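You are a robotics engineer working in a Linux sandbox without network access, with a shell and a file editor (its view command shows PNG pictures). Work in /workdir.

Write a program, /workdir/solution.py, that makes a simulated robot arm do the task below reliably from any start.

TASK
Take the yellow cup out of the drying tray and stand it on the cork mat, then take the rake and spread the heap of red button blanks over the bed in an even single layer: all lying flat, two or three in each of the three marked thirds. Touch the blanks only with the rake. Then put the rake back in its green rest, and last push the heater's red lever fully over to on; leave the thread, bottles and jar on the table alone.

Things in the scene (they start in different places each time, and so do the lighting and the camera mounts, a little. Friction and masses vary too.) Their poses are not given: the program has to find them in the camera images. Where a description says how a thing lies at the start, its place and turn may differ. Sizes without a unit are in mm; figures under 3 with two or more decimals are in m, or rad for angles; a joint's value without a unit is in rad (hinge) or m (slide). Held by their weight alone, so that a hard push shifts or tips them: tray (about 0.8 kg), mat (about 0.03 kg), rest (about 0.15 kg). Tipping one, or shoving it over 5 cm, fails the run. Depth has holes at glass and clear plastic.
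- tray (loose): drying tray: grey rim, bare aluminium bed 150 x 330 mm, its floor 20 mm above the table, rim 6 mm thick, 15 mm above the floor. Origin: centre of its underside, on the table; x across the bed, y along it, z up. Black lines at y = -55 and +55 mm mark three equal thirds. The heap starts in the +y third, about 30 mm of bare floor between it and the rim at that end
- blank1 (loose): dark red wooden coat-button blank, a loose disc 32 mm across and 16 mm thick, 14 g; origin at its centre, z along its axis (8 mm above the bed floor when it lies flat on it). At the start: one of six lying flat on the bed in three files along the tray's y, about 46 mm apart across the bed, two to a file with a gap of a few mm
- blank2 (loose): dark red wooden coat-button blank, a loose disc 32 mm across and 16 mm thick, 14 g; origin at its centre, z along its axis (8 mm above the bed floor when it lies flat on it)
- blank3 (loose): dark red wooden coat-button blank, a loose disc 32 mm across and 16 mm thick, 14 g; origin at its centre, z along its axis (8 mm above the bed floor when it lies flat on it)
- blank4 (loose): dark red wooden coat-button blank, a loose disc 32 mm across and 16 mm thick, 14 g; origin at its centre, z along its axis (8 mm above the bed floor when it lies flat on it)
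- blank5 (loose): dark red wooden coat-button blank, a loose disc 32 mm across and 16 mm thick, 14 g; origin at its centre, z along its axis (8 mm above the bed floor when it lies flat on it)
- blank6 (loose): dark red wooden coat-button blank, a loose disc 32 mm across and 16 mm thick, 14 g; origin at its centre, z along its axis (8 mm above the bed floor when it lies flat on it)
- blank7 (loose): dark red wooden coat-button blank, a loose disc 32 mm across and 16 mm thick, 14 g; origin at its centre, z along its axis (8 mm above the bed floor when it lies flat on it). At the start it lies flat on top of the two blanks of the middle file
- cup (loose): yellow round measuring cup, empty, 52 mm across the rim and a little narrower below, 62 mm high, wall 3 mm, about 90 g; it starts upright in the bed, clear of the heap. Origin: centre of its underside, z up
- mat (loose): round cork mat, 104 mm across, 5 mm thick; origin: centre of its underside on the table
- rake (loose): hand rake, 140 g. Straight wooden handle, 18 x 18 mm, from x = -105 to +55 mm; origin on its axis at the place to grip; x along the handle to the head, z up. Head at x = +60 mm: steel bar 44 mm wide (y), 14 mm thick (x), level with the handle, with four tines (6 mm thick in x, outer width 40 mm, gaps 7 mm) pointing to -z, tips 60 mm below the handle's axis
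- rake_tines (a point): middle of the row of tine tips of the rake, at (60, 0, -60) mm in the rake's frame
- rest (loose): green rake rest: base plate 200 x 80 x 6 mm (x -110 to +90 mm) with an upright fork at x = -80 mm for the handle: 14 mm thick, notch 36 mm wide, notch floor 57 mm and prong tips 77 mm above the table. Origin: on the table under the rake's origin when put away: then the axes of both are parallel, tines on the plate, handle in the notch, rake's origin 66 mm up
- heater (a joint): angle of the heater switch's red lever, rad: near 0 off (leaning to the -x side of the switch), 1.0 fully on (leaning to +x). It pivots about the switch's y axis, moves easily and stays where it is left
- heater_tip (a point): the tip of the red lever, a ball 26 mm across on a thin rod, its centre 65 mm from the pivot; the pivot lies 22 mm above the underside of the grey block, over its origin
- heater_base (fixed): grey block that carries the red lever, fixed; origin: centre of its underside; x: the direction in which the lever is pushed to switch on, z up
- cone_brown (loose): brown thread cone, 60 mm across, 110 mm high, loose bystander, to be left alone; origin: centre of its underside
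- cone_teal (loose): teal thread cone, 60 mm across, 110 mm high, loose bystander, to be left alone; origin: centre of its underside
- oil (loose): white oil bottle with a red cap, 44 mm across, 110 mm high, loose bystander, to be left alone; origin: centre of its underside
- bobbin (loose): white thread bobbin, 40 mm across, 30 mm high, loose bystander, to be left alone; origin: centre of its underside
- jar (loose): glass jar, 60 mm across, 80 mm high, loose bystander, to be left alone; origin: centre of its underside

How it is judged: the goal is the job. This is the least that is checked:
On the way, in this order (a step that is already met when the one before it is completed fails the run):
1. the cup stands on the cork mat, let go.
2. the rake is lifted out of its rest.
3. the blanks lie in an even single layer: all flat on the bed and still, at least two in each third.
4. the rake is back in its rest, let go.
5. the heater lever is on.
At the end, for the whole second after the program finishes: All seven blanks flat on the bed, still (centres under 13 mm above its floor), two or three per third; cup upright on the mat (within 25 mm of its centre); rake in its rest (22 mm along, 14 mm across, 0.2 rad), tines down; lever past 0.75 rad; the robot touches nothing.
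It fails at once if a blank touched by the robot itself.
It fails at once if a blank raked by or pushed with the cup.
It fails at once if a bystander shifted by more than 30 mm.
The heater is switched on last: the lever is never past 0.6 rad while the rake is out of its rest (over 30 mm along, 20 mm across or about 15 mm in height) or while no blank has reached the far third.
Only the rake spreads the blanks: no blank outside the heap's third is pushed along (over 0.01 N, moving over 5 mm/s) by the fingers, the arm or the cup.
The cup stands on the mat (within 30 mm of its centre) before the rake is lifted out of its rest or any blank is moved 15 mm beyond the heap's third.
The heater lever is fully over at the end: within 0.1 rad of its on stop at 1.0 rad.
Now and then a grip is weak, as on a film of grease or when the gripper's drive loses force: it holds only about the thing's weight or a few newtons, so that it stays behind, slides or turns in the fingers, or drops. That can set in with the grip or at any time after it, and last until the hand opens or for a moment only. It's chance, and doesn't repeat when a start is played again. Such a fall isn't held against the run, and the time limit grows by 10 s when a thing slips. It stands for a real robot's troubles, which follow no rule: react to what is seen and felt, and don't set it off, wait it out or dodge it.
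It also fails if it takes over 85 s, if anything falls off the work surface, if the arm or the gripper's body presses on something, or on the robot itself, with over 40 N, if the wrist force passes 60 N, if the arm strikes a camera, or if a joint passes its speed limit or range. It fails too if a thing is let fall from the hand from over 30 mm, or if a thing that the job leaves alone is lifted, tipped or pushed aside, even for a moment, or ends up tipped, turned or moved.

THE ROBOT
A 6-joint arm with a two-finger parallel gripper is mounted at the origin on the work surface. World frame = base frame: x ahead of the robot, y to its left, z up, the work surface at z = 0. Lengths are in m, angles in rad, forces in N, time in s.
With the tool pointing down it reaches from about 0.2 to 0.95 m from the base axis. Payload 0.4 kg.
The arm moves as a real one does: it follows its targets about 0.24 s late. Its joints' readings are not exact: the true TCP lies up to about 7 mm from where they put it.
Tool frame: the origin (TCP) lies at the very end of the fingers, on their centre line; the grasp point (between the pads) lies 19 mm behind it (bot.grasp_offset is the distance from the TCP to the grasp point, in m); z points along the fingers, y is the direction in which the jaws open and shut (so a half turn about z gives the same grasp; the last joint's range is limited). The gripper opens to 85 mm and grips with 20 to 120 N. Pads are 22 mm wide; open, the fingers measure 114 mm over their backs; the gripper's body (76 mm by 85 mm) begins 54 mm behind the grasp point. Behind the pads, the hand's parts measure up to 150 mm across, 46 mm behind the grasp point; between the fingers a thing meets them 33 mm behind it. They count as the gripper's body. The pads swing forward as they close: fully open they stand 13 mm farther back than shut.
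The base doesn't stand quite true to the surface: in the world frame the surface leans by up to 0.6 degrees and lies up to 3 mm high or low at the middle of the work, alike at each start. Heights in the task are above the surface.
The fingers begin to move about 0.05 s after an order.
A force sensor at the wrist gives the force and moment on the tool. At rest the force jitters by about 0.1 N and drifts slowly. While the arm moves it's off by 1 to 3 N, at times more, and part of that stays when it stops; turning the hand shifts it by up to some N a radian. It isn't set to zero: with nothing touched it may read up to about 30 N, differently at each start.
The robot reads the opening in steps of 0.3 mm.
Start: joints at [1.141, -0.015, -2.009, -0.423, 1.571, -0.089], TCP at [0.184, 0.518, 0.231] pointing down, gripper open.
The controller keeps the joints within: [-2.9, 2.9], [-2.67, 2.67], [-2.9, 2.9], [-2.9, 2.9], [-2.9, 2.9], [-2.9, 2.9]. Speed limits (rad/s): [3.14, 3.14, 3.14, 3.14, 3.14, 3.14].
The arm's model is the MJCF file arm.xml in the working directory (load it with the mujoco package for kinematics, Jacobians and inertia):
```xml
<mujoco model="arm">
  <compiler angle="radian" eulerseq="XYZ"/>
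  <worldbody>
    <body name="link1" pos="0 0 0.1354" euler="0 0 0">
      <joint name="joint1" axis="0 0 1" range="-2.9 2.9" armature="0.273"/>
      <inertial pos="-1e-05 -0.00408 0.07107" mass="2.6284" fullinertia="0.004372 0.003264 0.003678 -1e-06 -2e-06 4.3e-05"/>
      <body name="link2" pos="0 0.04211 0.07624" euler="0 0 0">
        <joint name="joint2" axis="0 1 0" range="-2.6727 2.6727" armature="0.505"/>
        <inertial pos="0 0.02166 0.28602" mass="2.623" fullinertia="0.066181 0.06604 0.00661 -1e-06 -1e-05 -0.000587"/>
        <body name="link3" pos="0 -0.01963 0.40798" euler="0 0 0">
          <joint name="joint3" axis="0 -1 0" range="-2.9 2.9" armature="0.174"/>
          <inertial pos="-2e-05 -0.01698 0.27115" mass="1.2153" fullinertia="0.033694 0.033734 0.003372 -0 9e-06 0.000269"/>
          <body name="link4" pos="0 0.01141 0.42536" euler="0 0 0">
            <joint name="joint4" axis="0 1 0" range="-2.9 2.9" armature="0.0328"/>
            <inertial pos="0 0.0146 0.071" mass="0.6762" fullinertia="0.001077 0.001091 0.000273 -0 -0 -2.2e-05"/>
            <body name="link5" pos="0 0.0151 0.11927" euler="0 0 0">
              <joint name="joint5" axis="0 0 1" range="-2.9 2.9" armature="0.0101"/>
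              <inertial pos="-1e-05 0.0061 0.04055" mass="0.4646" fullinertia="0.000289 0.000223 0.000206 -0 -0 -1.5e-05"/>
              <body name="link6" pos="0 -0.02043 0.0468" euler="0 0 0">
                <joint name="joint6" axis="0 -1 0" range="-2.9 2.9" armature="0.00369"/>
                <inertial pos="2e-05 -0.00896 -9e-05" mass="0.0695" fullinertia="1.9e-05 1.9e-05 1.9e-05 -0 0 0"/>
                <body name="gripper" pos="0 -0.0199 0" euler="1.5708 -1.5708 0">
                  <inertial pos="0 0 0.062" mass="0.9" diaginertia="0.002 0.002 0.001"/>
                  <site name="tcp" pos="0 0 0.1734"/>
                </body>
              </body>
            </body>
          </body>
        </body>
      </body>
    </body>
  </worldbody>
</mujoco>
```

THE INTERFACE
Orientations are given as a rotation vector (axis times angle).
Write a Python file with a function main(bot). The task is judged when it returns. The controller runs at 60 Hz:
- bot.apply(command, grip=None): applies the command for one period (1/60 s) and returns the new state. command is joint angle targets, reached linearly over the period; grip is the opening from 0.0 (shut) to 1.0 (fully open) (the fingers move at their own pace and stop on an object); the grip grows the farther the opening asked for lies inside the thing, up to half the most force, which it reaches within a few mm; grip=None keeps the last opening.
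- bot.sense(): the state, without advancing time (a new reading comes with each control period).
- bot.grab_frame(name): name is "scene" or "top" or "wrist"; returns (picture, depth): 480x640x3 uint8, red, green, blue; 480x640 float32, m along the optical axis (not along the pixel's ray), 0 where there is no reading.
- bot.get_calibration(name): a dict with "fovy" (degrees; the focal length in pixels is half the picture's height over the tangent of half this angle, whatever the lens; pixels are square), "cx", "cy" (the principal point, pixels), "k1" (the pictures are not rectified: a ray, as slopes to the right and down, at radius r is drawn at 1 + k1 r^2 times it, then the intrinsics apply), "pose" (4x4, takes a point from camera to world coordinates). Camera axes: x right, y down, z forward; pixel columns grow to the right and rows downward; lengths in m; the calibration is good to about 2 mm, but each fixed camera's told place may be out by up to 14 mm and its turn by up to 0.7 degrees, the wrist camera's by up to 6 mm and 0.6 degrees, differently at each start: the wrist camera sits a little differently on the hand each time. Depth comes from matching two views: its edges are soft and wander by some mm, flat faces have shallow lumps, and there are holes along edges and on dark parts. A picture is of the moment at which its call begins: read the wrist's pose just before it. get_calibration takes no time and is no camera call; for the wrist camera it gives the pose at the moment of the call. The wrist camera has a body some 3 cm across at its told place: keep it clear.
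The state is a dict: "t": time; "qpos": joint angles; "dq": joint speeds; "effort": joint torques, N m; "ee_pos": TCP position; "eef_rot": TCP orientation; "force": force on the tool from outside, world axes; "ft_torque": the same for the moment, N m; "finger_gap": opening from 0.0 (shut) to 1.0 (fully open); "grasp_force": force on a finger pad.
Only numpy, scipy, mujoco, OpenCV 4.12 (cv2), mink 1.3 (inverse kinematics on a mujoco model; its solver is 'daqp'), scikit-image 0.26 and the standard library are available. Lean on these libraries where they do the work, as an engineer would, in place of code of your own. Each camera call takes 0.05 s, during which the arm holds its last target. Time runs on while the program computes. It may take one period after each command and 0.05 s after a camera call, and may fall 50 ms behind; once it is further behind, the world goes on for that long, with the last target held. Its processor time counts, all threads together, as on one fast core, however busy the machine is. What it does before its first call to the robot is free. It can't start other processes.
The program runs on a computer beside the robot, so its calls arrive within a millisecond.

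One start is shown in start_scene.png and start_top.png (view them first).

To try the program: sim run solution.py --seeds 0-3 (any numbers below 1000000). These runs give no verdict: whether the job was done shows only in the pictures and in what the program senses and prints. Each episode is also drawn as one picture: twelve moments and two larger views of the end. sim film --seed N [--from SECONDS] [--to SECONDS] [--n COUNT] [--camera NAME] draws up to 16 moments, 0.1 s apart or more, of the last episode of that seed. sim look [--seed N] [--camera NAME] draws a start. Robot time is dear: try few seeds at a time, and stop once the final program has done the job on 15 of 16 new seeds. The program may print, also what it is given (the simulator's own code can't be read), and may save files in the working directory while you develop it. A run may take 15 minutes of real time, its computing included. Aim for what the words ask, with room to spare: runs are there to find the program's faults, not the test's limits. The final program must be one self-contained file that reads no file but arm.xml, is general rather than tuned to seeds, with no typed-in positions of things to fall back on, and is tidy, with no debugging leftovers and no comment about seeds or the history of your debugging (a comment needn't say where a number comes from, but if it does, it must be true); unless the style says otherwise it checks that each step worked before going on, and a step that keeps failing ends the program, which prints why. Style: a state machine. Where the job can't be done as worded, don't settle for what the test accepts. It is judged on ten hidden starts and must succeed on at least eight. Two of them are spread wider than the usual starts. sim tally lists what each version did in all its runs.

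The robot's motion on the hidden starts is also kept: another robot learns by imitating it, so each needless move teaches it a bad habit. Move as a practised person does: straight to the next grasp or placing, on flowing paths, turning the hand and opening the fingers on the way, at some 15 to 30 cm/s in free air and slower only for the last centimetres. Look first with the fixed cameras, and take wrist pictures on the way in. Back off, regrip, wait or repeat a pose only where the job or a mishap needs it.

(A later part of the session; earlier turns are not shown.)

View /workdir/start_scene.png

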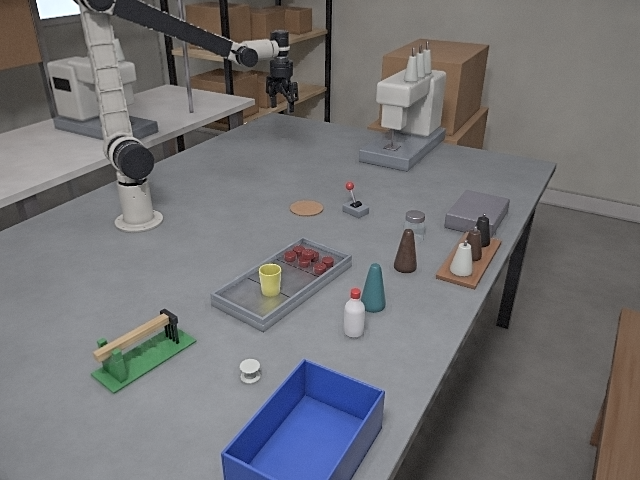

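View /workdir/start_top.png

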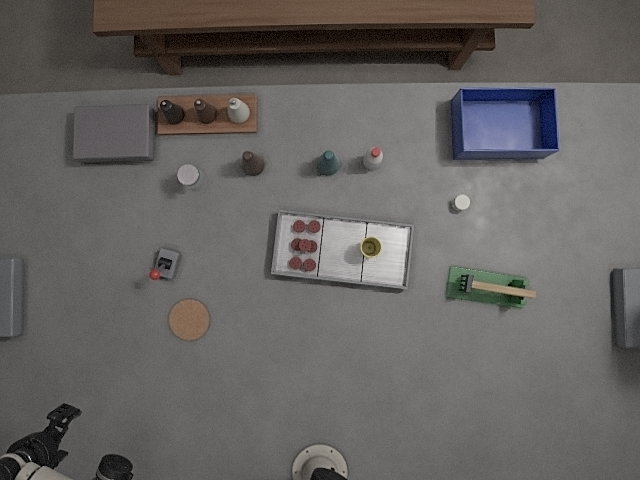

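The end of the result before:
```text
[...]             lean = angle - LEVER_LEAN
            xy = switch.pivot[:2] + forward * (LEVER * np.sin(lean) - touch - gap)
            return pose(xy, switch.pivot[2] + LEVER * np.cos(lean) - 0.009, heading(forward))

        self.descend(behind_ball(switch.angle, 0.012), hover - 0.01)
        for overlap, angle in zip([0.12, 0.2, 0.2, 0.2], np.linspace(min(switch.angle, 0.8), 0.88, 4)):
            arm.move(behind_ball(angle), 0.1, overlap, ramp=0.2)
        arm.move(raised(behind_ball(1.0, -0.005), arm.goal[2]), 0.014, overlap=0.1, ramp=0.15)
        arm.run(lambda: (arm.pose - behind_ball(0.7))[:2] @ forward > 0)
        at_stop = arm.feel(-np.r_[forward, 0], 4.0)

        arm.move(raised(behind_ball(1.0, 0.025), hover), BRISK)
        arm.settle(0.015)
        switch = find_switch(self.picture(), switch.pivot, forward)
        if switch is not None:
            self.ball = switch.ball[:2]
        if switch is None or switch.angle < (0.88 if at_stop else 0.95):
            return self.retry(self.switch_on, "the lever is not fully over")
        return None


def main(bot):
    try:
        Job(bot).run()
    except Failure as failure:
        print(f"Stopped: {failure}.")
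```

```bash
cd /workdir && wc -l solution.py && sed -n 1,520p solution.py
```

```bash
cd /workdir && sed -n 520,1000p solution.py
```

```bash
cd /workdir && sed -n 1000,1500p solution.py
```

```text
1519 solution.py
"""Cup to the mat, rake the blanks into one even layer, rake to its rest, heater on.

The job is a state machine (class Job). The top camera gives the layout; wrist pictures,
taken on the way in, give the exact places and check each step. Lengths are in m, angles
in rad. A hand pose is (x, y, z, yaw, pitch, roll); with pitch = roll = 0 it points down.
"""
import itertools
from collections import Counter, deque, namedtuple
from contextlib import suppress

import cv2
import mink
import mujoco
import numpy as np
from scipy.optimize import least_squares, linear_sum_assignment
from scipy.spatial.transform import Rotation

cv2.setNumThreads(1)

# The robot.
PERIOD = 1 / 60
MAX_OPENING = 0.085
PAD_HALF_WIDTH = 0.011
WRIST_TURN = 2.84           # usable range of the last joint
ARM_SIDE_OFFSET = 0.0286    # of the TCP from the plane in which the arm folds
FAST, BRISK, SLOW = 0.28, 0.16, 0.03
TURN_RATE = 1.3
FIRM_GRIP, LEAST_GRIP = 25.0, 0.1   # N on a pad; a good grip reads about 60

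# The things.
BED_HALF = np.array([0.075, 0.165])
FLOOR, RIM_TOP, RIM_WIDTH, LINE = 0.020, 0.035, 0.006, 0.055
BLANKS, BLANK_RADIUS, BLANK_THICK = 7, 0.016, 0.016
CUP_RADIUS, CUP_HEIGHT, CUP_WIDTH = 0.026, 0.062, 0.050     # the width is as the pads read it
MAT_RADIUS, MAT_THICK = 0.052, 0.005
HANDLE, HANDLE_FRONT = 0.018, 0.053
TINES = np.array([0.060, 0.0, -0.060])
RAKE_SLOPE = 0.305          # of the handle, when the rake stands on its tines and its tail
TINES_HALF = np.array([0.020, 0.003])
REST_PLATE, REST_FRONT, REST_WIDTH, REST_HEIGHT, PRONG_TOP = 0.006, 0.090, 0.080, 0.066, 0.077
BALL_RADIUS, LEVER, PIVOT_HEIGHT, LEVER_LEAN = 0.013, 0.065, 0.022, 0.5

# How they are handled.
CUP_GRIP_DEPTH = 0.036      # TCP below the cup's rim
RAKE_GRIP_DEPTH = 0.017     # TCP below the handle's axis
RAKE_BALANCE = 0.005        # along the handle
RAKE_OPENING = 0.045
PUSH_HEIGHT, SKIM_HEIGHT, HOVER_HEIGHT = 0.006, 0.0215, 0.048   # tine tips over the bed
SWEEP = 0.14                # the tines pass to this y when the bed is looked over
MOST_STROKES = 14
LINE_MARGIN = 0.008         # a blank nearer than this to a line may count for either third

# What moves with the hand, as upright cylinders: (offset along the hand's x, radius, depth below the TCP).
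EMPTY_HAND = [(0.0, 0.06, 0.0)]
WITH_CUP = [(0.0, 0.045, 0.0), (0.0, CUP_RADIUS, CUP_HEIGHT - CUP_GRIP_DEPTH)]
WITH_RAKE = [(0.055, 0.024, 0.043), (0.0, 0.025, 0.0), (-0.05, 0.015, -0.008), (-0.1, 0.015, -0.008)]

# The hand behind the pads, the wrist and the camera, as spheres in the hand's frame: (x, y, z, radius).
HAND_SPHERES = np.array([(0, -0.05, -0.065, 0.022), (0, 0.05, -0.065, 0.022), (0, -0.045, -0.095, 0.024),
                         (0, 0.045, -0.095, 0.024), (0, 0, -0.105, 0.045), (0, 0, -0.15, 0.045),
                         (0, 0, -0.195, 0.048), (0.045, 0, -0.15, 0.028), (0.077, 0, -0.143, 0.028)])
JOINT_RADIUS = 0.06

UP = np.array([0.0, 0.0, 1.0])
ARM_MODEL = mujoco.MjModel.from_xml_path("arm.xml")


class Failure(Exception):
    """The job cannot go on."""


class Slip(Exception):
    """The grip has gone weak, or the thing in the hand has moved or gone."""


# ---------------------------------------------------------------- geometry

def unit(v):
    return v / np.linalg.norm(v)


def heading(v):
    return np.arctan2(v[1], v[0])


def direction(angle):
    return np.array([np.cos(angle), np.sin(angle)])


def turn(angle):
    c, s = np.cos(angle), np.sin(angle)
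    return np.array([[c, -s], [s, c]])


def nearest_angle(angle, reference, period=2 * np.pi):
    return reference + (angle - reference + period / 2) % period - period / 2


def distance(points, point):
    """Horizontal distance."""
    return np.hypot(points[..., 0] - point[0], points[..., 1] - point[1])


def box_distance(points, half):
    """Signed distance from a rectangle centred on the origin."""
    d = np.abs(points) - half
    return np.linalg.norm(np.maximum(d, 0), axis=-1) + np.minimum(d.max(axis=-1), 0)


def segment_distance(points, a, b):
    a, span = a[:2], b[:2] - a[:2]
    along = np.clip((points[..., :2] - a) @ span / max(span @ span, 1e-9), 0, 1)
    return np.linalg.norm(points[..., :2] - a - along[..., None] * span, axis=-1)


def principal_axes(points):
    """Rows are the directions of decreasing spread."""
    return np.linalg.eigh(np.cov(points.T))[1].T[::-1]


def thin(points, count):
    return points[::max(1, len(points) // count)]


def fit_circle(points, radius):
    """Centre of a disc that may be partly hidden, from the corners of its convex hull."""
    hull = cv2.convexHull(points[:, :2].astype(np.float32))[:, 0].astype(float)
    return least_squares(lambda c: distance(hull, c) - radius, points[:, :2].mean(0).astype(float),
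                         loss="soft_l1", f_scale=0.001, max_nfev=15).x


def frame(rotation, origin):
    matrix = np.eye(4)
    matrix[:3, :3], matrix[:3, 3] = rotation, origin
    return matrix


def transform(matrix, points):
    return points @ matrix[:3, :3].T + matrix[:3, 3]


def level_frame(origin, yaw):
    return frame(Rotation.from_euler("z", yaw).as_matrix(), origin)


def pose(xy, z, yaw):
    return np.array([xy[0], xy[1], z, yaw, 0.0, 0.0])


def raised(hand, z):
    return np.r_[hand[:2], z, hand[3:]]


def pose_to_frame(hand):
    return frame(Rotation.from_euler("ZYX", hand[3:]).as_matrix() * [1, -1, -1], hand[:3])


def frame_to_pose(matrix):
    """The yaw is given the value that the last joint can reach."""
    hand = np.r_[matrix[:3, 3], Rotation.from_matrix(matrix[:3, :3] * [1, -1, -1]).as_euler("ZYX")]
    hand[3] = nearest_angle(hand[3], arm_heading(hand))
    return hand


def arm_heading(xy):
    return heading(xy) - np.arcsin(ARM_SIDE_OFFSET / np.hypot(xy[0], xy[1]))


# ---------------------------------------------------------------- motion

class Arm:
    """Moves the hand by a sum of smooth straight moves; where they overlap, corners are rounded."""

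    Move = namedtuple("Move", "start cruise ramp delta")

    def __init__(self, bot):
        self.bot = bot
        self.state = bot.sense()
        self.joints = mink.Configuration(ARM_MODEL, self.state["qpos"])
        self.task = mink.FrameTask("tcp", "site", position_cost=1.0, orientation_cost=0.1)
        self.limits = [mink.ConfigurationLimit(ARM_MODEL, min_distance_from_limits=0.02)]
        self.clock = self.state["t"]
        self.opening = MAX_OPENING
        self.guard = None       # called after each period; may raise
        self.origin, self.moves = self.pose, []

    @property
    def frame(self):
        return frame(Rotation.from_rotvec(self.state["eef_rot"]).as_matrix(), self.state["ee_pos"])

    @property
    def pose(self):
        return frame_to_pose(self.frame)

    @property
    def gap(self):
        return self.state["finger_gap"] * MAX_OPENING

    @property
    def goal(self):
        return self.origin + sum(move.delta for move in self.moves)

    @property
    def time_left(self):
        return max([m.start + m.cruise + m.ramp - self.clock for m in self.moves], default=0.0)

    def target(self):
        def travelled(t, ramp):
            if t >= ramp:
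                return t - ramp / 2
            return 0.0 if t <= 0 else (t - ramp / np.pi * np.sin(np.pi * t / ramp)) / 2

        hand = self.origin.copy()
        for start, cruise, ramp, delta in self.moves:
            t = self.clock - start
            hand += delta * (travelled(t, ramp) - travelled(t - cruise, ramp)) / cruise
        return hand

    def move(self, goal, speed=FAST, overlap=0.0, ramp=0.3):
        """Queue a move that begins `overlap` seconds before those already queued end."""
        delta = goal - self.goal
        cruise = max(np.linalg.norm(delta[:3]) / speed, np.abs(delta[3:]).max() / TURN_RATE, 0.05)
        self.moves.append(self.Move(self.clock + max(0.0, self.time_left - overlap), cruise, ramp, delta))

    @staticmethod
    def is_lift(move):
        return move.delta[2] > np.hypot(*move.delta[:2]) + 1e-4

    def ease_off(self):
        """Let the moves under way slow to a stop from here on and drop those not begun; lifts go on."""
        spans = [(m, m.cruise if self.is_lift(m) else min(self.clock - m.start, m.cruise)) for m in self.moves]
        self.moves = [m._replace(cruise=t, delta=m.delta * t / m.cruise) for m, t in spans if t > 1e-6]

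    def steer(self, goal, speed=FAST):
        """Bend the motion under way towards a new goal."""
        self.ease_off()
        self.move(goal, speed, overlap=np.inf, ramp=0.4)

    def halt(self, hand):
        """Drop the queued moves and hold this pose."""
        self.origin, self.moves = hand, []

    def solve(self, joints, hand, rounds):
        self.task.set_target(mink.SE3.from_matrix(pose_to_frame(hand)))
        for _ in range(rounds):
            change = mink.solve_ik(joints, [self.task], 1.0, "daqp", 1e-7, limits=self.limits)
            joints.integrate_inplace(change * min(1.0, 0.4 / (np.abs(change).max() + 1e-9)), 1.0)

    def forearm_end(self, hand):
        """Where the fourth joint is when the hand has this pose; None if the pose is out of reach."""
        swing = arm_heading(hand)
        if abs(hand[3] - swing) > WRIST_TURN:
            return None
        joints = mink.Configuration(ARM_MODEL, np.r_[swing, self.joints.q[1:5], np.clip(swing - hand[3], -2.8, 2.8)])
        self.solve(joints, hand, 10)
        reached = np.linalg.norm(self.task.compute_error(joints)) < 0.002
        return joints.data.body("link4").xpos.copy() if reached else None

    def step(self):
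        # Time lost in a camera call is made up over the next few periods.
        now = self.bot.sense()["t"] + PERIOD
        self.clock += min(now - self.clock, 1.4 * PERIOD)
        backlog = max(0.0, now - self.clock - 0.06)
        self.clock += backlog
        self.moves = [m._replace(start=m.start + backlog) for m in self.moves]
        for move in [m for m in self.moves if m.start + m.cruise + m.ramp <= self.clock]:
            self.origin = self.origin + move.delta
        self.moves = [m for m in self.moves if m.start + m.cruise + m.ramp > self.clock]

        hand = self.target()
        hand[3] = np.clip(hand[3], arm_heading(hand) - WRIST_TURN, arm_heading(hand) + WRIST_TURN)
        self.solve(self.joints, hand, 2)
        self.state = self.bot.apply(self.joints.q, self.opening / MAX_OPENING)
        if self.guard:
            self.guard()

    def run(self, until, patience=1.0):
        """Go on until the condition holds, or for `patience` seconds after the last move."""
        deadline = self.clock + self.time_left + patience
        while not until():
            if self.clock >= deadline:
                return False
            self.step()
        return True

    def run_to_last(self, seconds):
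        self.run(lambda: self.time_left <= seconds)

    def wait(self, seconds):
        end = self.clock + seconds
        self.run(lambda: self.clock >= end, seconds)

    def within(self, reach):
        return distance(self.state["ee_pos"], self.goal) < reach

    def arrived(self, tolerance):
        return self.time_left < 0.1 and np.linalg.norm(self.state["ee_pos"] - self.goal[:3]) < tolerance

    def settle(self, tolerance=0.002):
        self.run(lambda: self.arrived(tolerance), 0.7)

    def feel(self, against, limit):
        """Finish the queued moves, but stop if a force along `against` grows by `limit`."""
        before = self.state["force"].copy()
        pressed = lambda: (self.state["force"] - before) @ against > limit
        self.run(lambda: pressed() or self.arrived(0.0007), 0.6)
        if pressed():
            self.halt(self.pose + np.r_[0.001 * against, 0, 0, 0])
            return True
        return False

    def close_on(self, width):
        """Grip a thing this wide, and guard the grip from then on."""
        self.opening = max(0.0, width - 0.014)
        gaps = []

        def stopped():
            gaps.append(self.gap)
            return len(gaps) > 9 and abs(gaps[-5] - gaps[-1]) < 0.0004

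        self.run(stopped, 1.5)
        if self.gap > width + 0.007:
            raise Slip("the fingers did not close on it squarely")
        self.guard_grip(width)

    def guard_grip(self, width, least=FIRM_GRIP):
        forces = deque([np.inf], maxlen=3)

        def guard():
            forces.append(self.state["grasp_force"])
            if not self.holds(width, 0.0) or max(forces) < LEAST_GRIP:
                raise Slip("the fingers are empty")
            if max(forces) < least:
                raise Slip("the grip is weak")

        self.guard = guard

    def holds(self, width, least):
        return self.gap > width - 0.004 and self.state["grasp_force"] >= least

    def open_to(self, opening):
        clear = min(opening - 0.002, self.gap + 0.008)
        self.guard, self.opening = None, opening
        self.run(lambda: self.gap > clear)


# ---------------------------------------------------------------- pictures

class Camera:
    def __init__(self, bot, name, stride):
        self.bot, self.name, self.stride = bot, name, stride
        lens = bot.get_calibration(name)
        focal = 240 / np.tan(np.radians(lens["fovy"]) / 2)
        self.matrix = np.array([[focal, 0, lens["cx"]], [0, focal, lens["cy"]], [0, 0, 1]])
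        self.k1 = lens["k1"]
        pixels = np.dstack(np.meshgrid(np.arange(0, 640, stride), np.arange(0, 480, stride))).astype(np.float32)
        slopes = cv2.undistortPoints(pixels.reshape(-1, 1, 2), self.matrix, np.array([self.k1, 0, 0, 0]))
        self.rays = np.dstack([slopes.reshape(pixels.shape), np.ones(pixels.shape[:2], np.float32)])
        self.correction = np.zeros(3)   # of the told place, along the camera's axes

    def take(self):
        place = np.array(self.bot.get_calibration(self.name)["pose"])
        place[:3, 3] += place[:3, :3] @ self.correction
        rgb, depth = self.bot.grab_frame(self.name)
        return Picture(self, place, rgb[::self.stride, ::self.stride], depth[::self.stride, ::self.stride])


class Picture:
    """Per pixel: the world point, its height over the table, and its colour class."""

    def __init__(self, camera, place, rgb, depth):
        self.camera, self.place, self.depth = camera, place, np.ascontiguousarray(depth)
        self.xyz = cv2.transform(camera.rays * depth[..., None], place[:3])
        self.valid = depth > 0
        self.plane = self.fit_table()
        self.height = cv2.transform(self.xyz, np.r_[-self.plane[:2], 1, -self.plane[2]][None])
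        rgb = np.ascontiguousarray(rgb)
        grey = np.median(rgb[::4, ::4][self.between(-0.003, 0.003)[::4, ::4]], axis=0)     # of the table
        balanced = cv2.transform(rgb, np.diag(grey.mean() / grey))
        self.hue, saturation, self.value = cv2.split(cv2.cvtColor(balanced, cv2.COLOR_RGB2HSV))
        self.coloured = (saturation > 34) & (saturation * self.value.astype(np.uint16) > 14 * 255)
        hue, coloured = self.hue, self.valid & self.coloured
        self.red = coloured & ((hue <= 5) | (hue >= 170))
        self.tan = coloured & (hue >= 8) & (hue <= 25) & (self.value > 60)
        self.yellow = coloured & (hue >= 14) & (hue <= 36)      # overlaps tan: shape tells them apart
        self.green = coloured & (hue >= 48) & (hue <= 80)

    def fit_table(self):
        points = self.xyz[::4, ::4][self.valid[::4, ::4]].astype(float)
        points = points[np.abs(points[:, 2]) < 0.05]
        if len(points) < 100:
            raise Failure(f"the {self.camera.name} camera does not see the table")
        band = 0.003 + 0.007 * self.place[2, 3] ** 2    # depth noise grows with range
        basis = np.c_[points[:, :2], np.ones(len(points))]
        plane = np.array([0, 0, np.percentile(points[:, 2], 10)])
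        for scale in (2, 1, 1):
            near = np.abs(points[:, 2] - basis @ plane) < scale * band
            plane = np.linalg.lstsq(basis[near], points[near, 2], rcond=None)[0]
        return plane

    def hide_hand(self, hand):
        """Drop the fingers and the fringe around them, where their depth spills over."""
        self.hand = hand
        local = cv2.transform(self.xyz, np.linalg.inv(hand)[:3])
        fingers = self.valid & (local[..., 2] < 0) & (np.abs(local[..., 0]) < 0.04) & ~self.tan & ~self.yellow
        fingers = cv2.morphologyEx(fingers.astype(np.uint8), cv2.MORPH_OPEN, np.ones((3, 3)))
        free = cv2.dilate(fingers, np.ones((9, 9))) == 0
        for mask in (self.valid, self.red, self.tan, self.yellow, self.green):
            mask &= free

    def table_z(self, xy):
        return self.plane[:2] @ xy[:2] + self.plane[2]

    def between(self, low, high):
        return self.valid & (self.height > low) & (self.height < high)

    def near(self, xy, radius):
        return distance(self.xyz, np.float32(xy[:2])) < radius

    def in_box(self, box, half):
        half = np.array(half, float)
        return cv2.inRange(cv2.transform(self.xyz, np.linalg.inv(box)[:3]), -half, half) > 0

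    def smooth(self, step=0.006):
        """Pixels away from the depth edges, where readings are smeared."""
        kernel = np.ones((3, 3), np.uint8)
        spread = cv2.dilate(self.depth, kernel) - cv2.erode(np.where(self.valid, self.depth, 9), kernel)
        return self.valid & (spread < step)

    def blobs(self, mask, least):
        """Masks of the connected patches of at least `least` pixels, largest first."""
        _, labels, stats, _ = cv2.connectedComponentsWithStats(mask.astype(np.uint8))
        areas = stats[1:, cv2.CC_STAT_AREA]
        return [labels == i + 1 for i in np.argsort(-areas) if areas[i] >= least]

    def pixels(self, points):
        """Row and column of each world point, and whether it is in the picture."""
        local = (points - self.place[:3, 3]) @ self.place[:3, :3]
        slopes = np.clip(local[..., :2] / np.maximum(local[..., 2:], 1e-3), -1, 1)
        r2 = (slopes ** 2).sum(-1, keepdims=True)
        drawn = slopes * (1 + self.camera.k1 * r2) * self.camera.matrix[0, 0] + self.camera.matrix[:2, 2]
        drawn = np.rint(drawn / self.camera.stride).astype(int)
        clipped = np.clip(drawn, 0, np.array(self.depth.shape[::-1]) - 1)
        return clipped[..., 1], clipped[..., 0], (drawn == clipped).all(-1)


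def calibrate_on_fingers(picture, hand, gap):
    """Correct the wrist camera's place so that the open pads appear where they are."""
    points = transform(np.linalg.inv(hand), picture.xyz[picture.smooth() & (picture.depth < 0.19)])
    pads = points[(points[:, 2] > -0.042) & (np.abs(points[:, 1]) > 0.03)]
    left, right = pads[pads[:, 1] < 0], pads[pads[:, 1] > 0]
    if min(len(left), len(right)) < 50:
        return
    faces = np.percentile(left[:, 1], 75), np.percentile(right[:, 1], 25)
    error = np.array([np.percentile(pads[:, 0], 90) - PAD_HALF_WIDTH, np.mean(faces), 0.0])
    if abs(faces[1] - faces[0] - gap) < 0.004 and np.abs(error).max() < 0.009:
        picture.camera.correction -= picture.place[:3, :3].T @ hand[:3, :3] @ error


def find_cup(picture, near):
    """Centre of the rim of an upright cup, or None."""
    mask = picture.yellow & picture.between(0.012, 0.1)
    patches = picture.blobs(mask & picture.near(near, 0.075), 200)
    if not patches:
        return None
    points = picture.xyz[mask & picture.near(np.median(picture.xyz[patches[0]], axis=0), 0.045)]
    top = np.percentile(points[:, 2], 98)
    rim = points[points[:, 2] > top - 0.012]
    centre = fit_circle(rim, CUP_RADIUS)
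    if np.mean(np.abs(distance(rim, centre) - CUP_RADIUS + 0.002) < 0.006) < 0.85:
        return None
    return np.r_[centre, top]


def find_fallen_cup(picture, near):
    """The frame of a cup on its side (z from its base to its rim, y up), or None."""
    patches = picture.blobs(picture.yellow & picture.smooth() & picture.between(0.012, 0.1) & picture.near(near, 0.1), 500)
    if not patches:
        return None
    points = picture.xyz[patches[0]].astype(float)
    points = points[points[:, 2] > points[:, 2].max() - CUP_RADIUS]
    middle, _, degrees = cv2.minAreaRect(np.float32(points[:, :2] * 1000))
    offsets = points[:, :2] - np.array(middle) / 1000
    # The back of the cup is arched across its axis, and rises along it towards the wider end.
    axes = [direction(np.radians(degrees + quarter)) for quarter in (0, 90)]
    fits = [np.polyfit(offsets @ axis, points[:, 2], 2) for axis in axes]
    along = int(np.argmax([fit[0] for fit in fits]))
    if fits[1 - along][0] > -10 or np.ptp(offsets @ axes[along]) < 0.8 * CUP_HEIGHT:
        return None
    z = np.r_[axes[along] * np.sign(fits[along][1]), 0]
    centre = np.r_[np.array(middle) / 1000, np.percentile(points[:, 2], 99) - CUP_RADIUS - 0.002]
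    return frame(np.c_[np.cross(UP, z), UP, z], centre - z * CUP_HEIGHT / 2)


def find_mat(picture, near):
    mask = picture.tan & picture.between(0.001, 0.010) & picture.near(near, MAT_RADIUS + 0.035)
    if mask.sum() < 800:
        return None
    centre = fit_circle(picture.xyz[mask], MAT_RADIUS)
    return np.r_[centre, picture.table_z(centre) + MAT_THICK]


def fit_handle(points, forward, up):
    """The rake's frame from points on its handle, given roughly its x and z axes; or None."""
    face = points
    for _ in range(3):
        if len(face) < 60:
            return None
        x = principal_axes(face)[0]
        x *= np.sign(x @ forward)
        z = unit(up - x * (x @ up))
        top = np.percentile(face @ z, 65)
        face = points[np.abs(points @ z - top) < 0.002]
    if len(face) < 60 or np.ptp(face @ x) < 1.5 * HANDLE:
        return None
    axes = np.c_[x, np.cross(z, x), z]
    local = face @ axes
    origin = [np.percentile(local[:, 0], 99.5) - HANDLE_FRONT,
              np.percentile(local[:, 1], [4, 96]).mean(), np.median(local[:, 2]) - HANDLE / 2]
    return frame(axes, axes @ origin)
```

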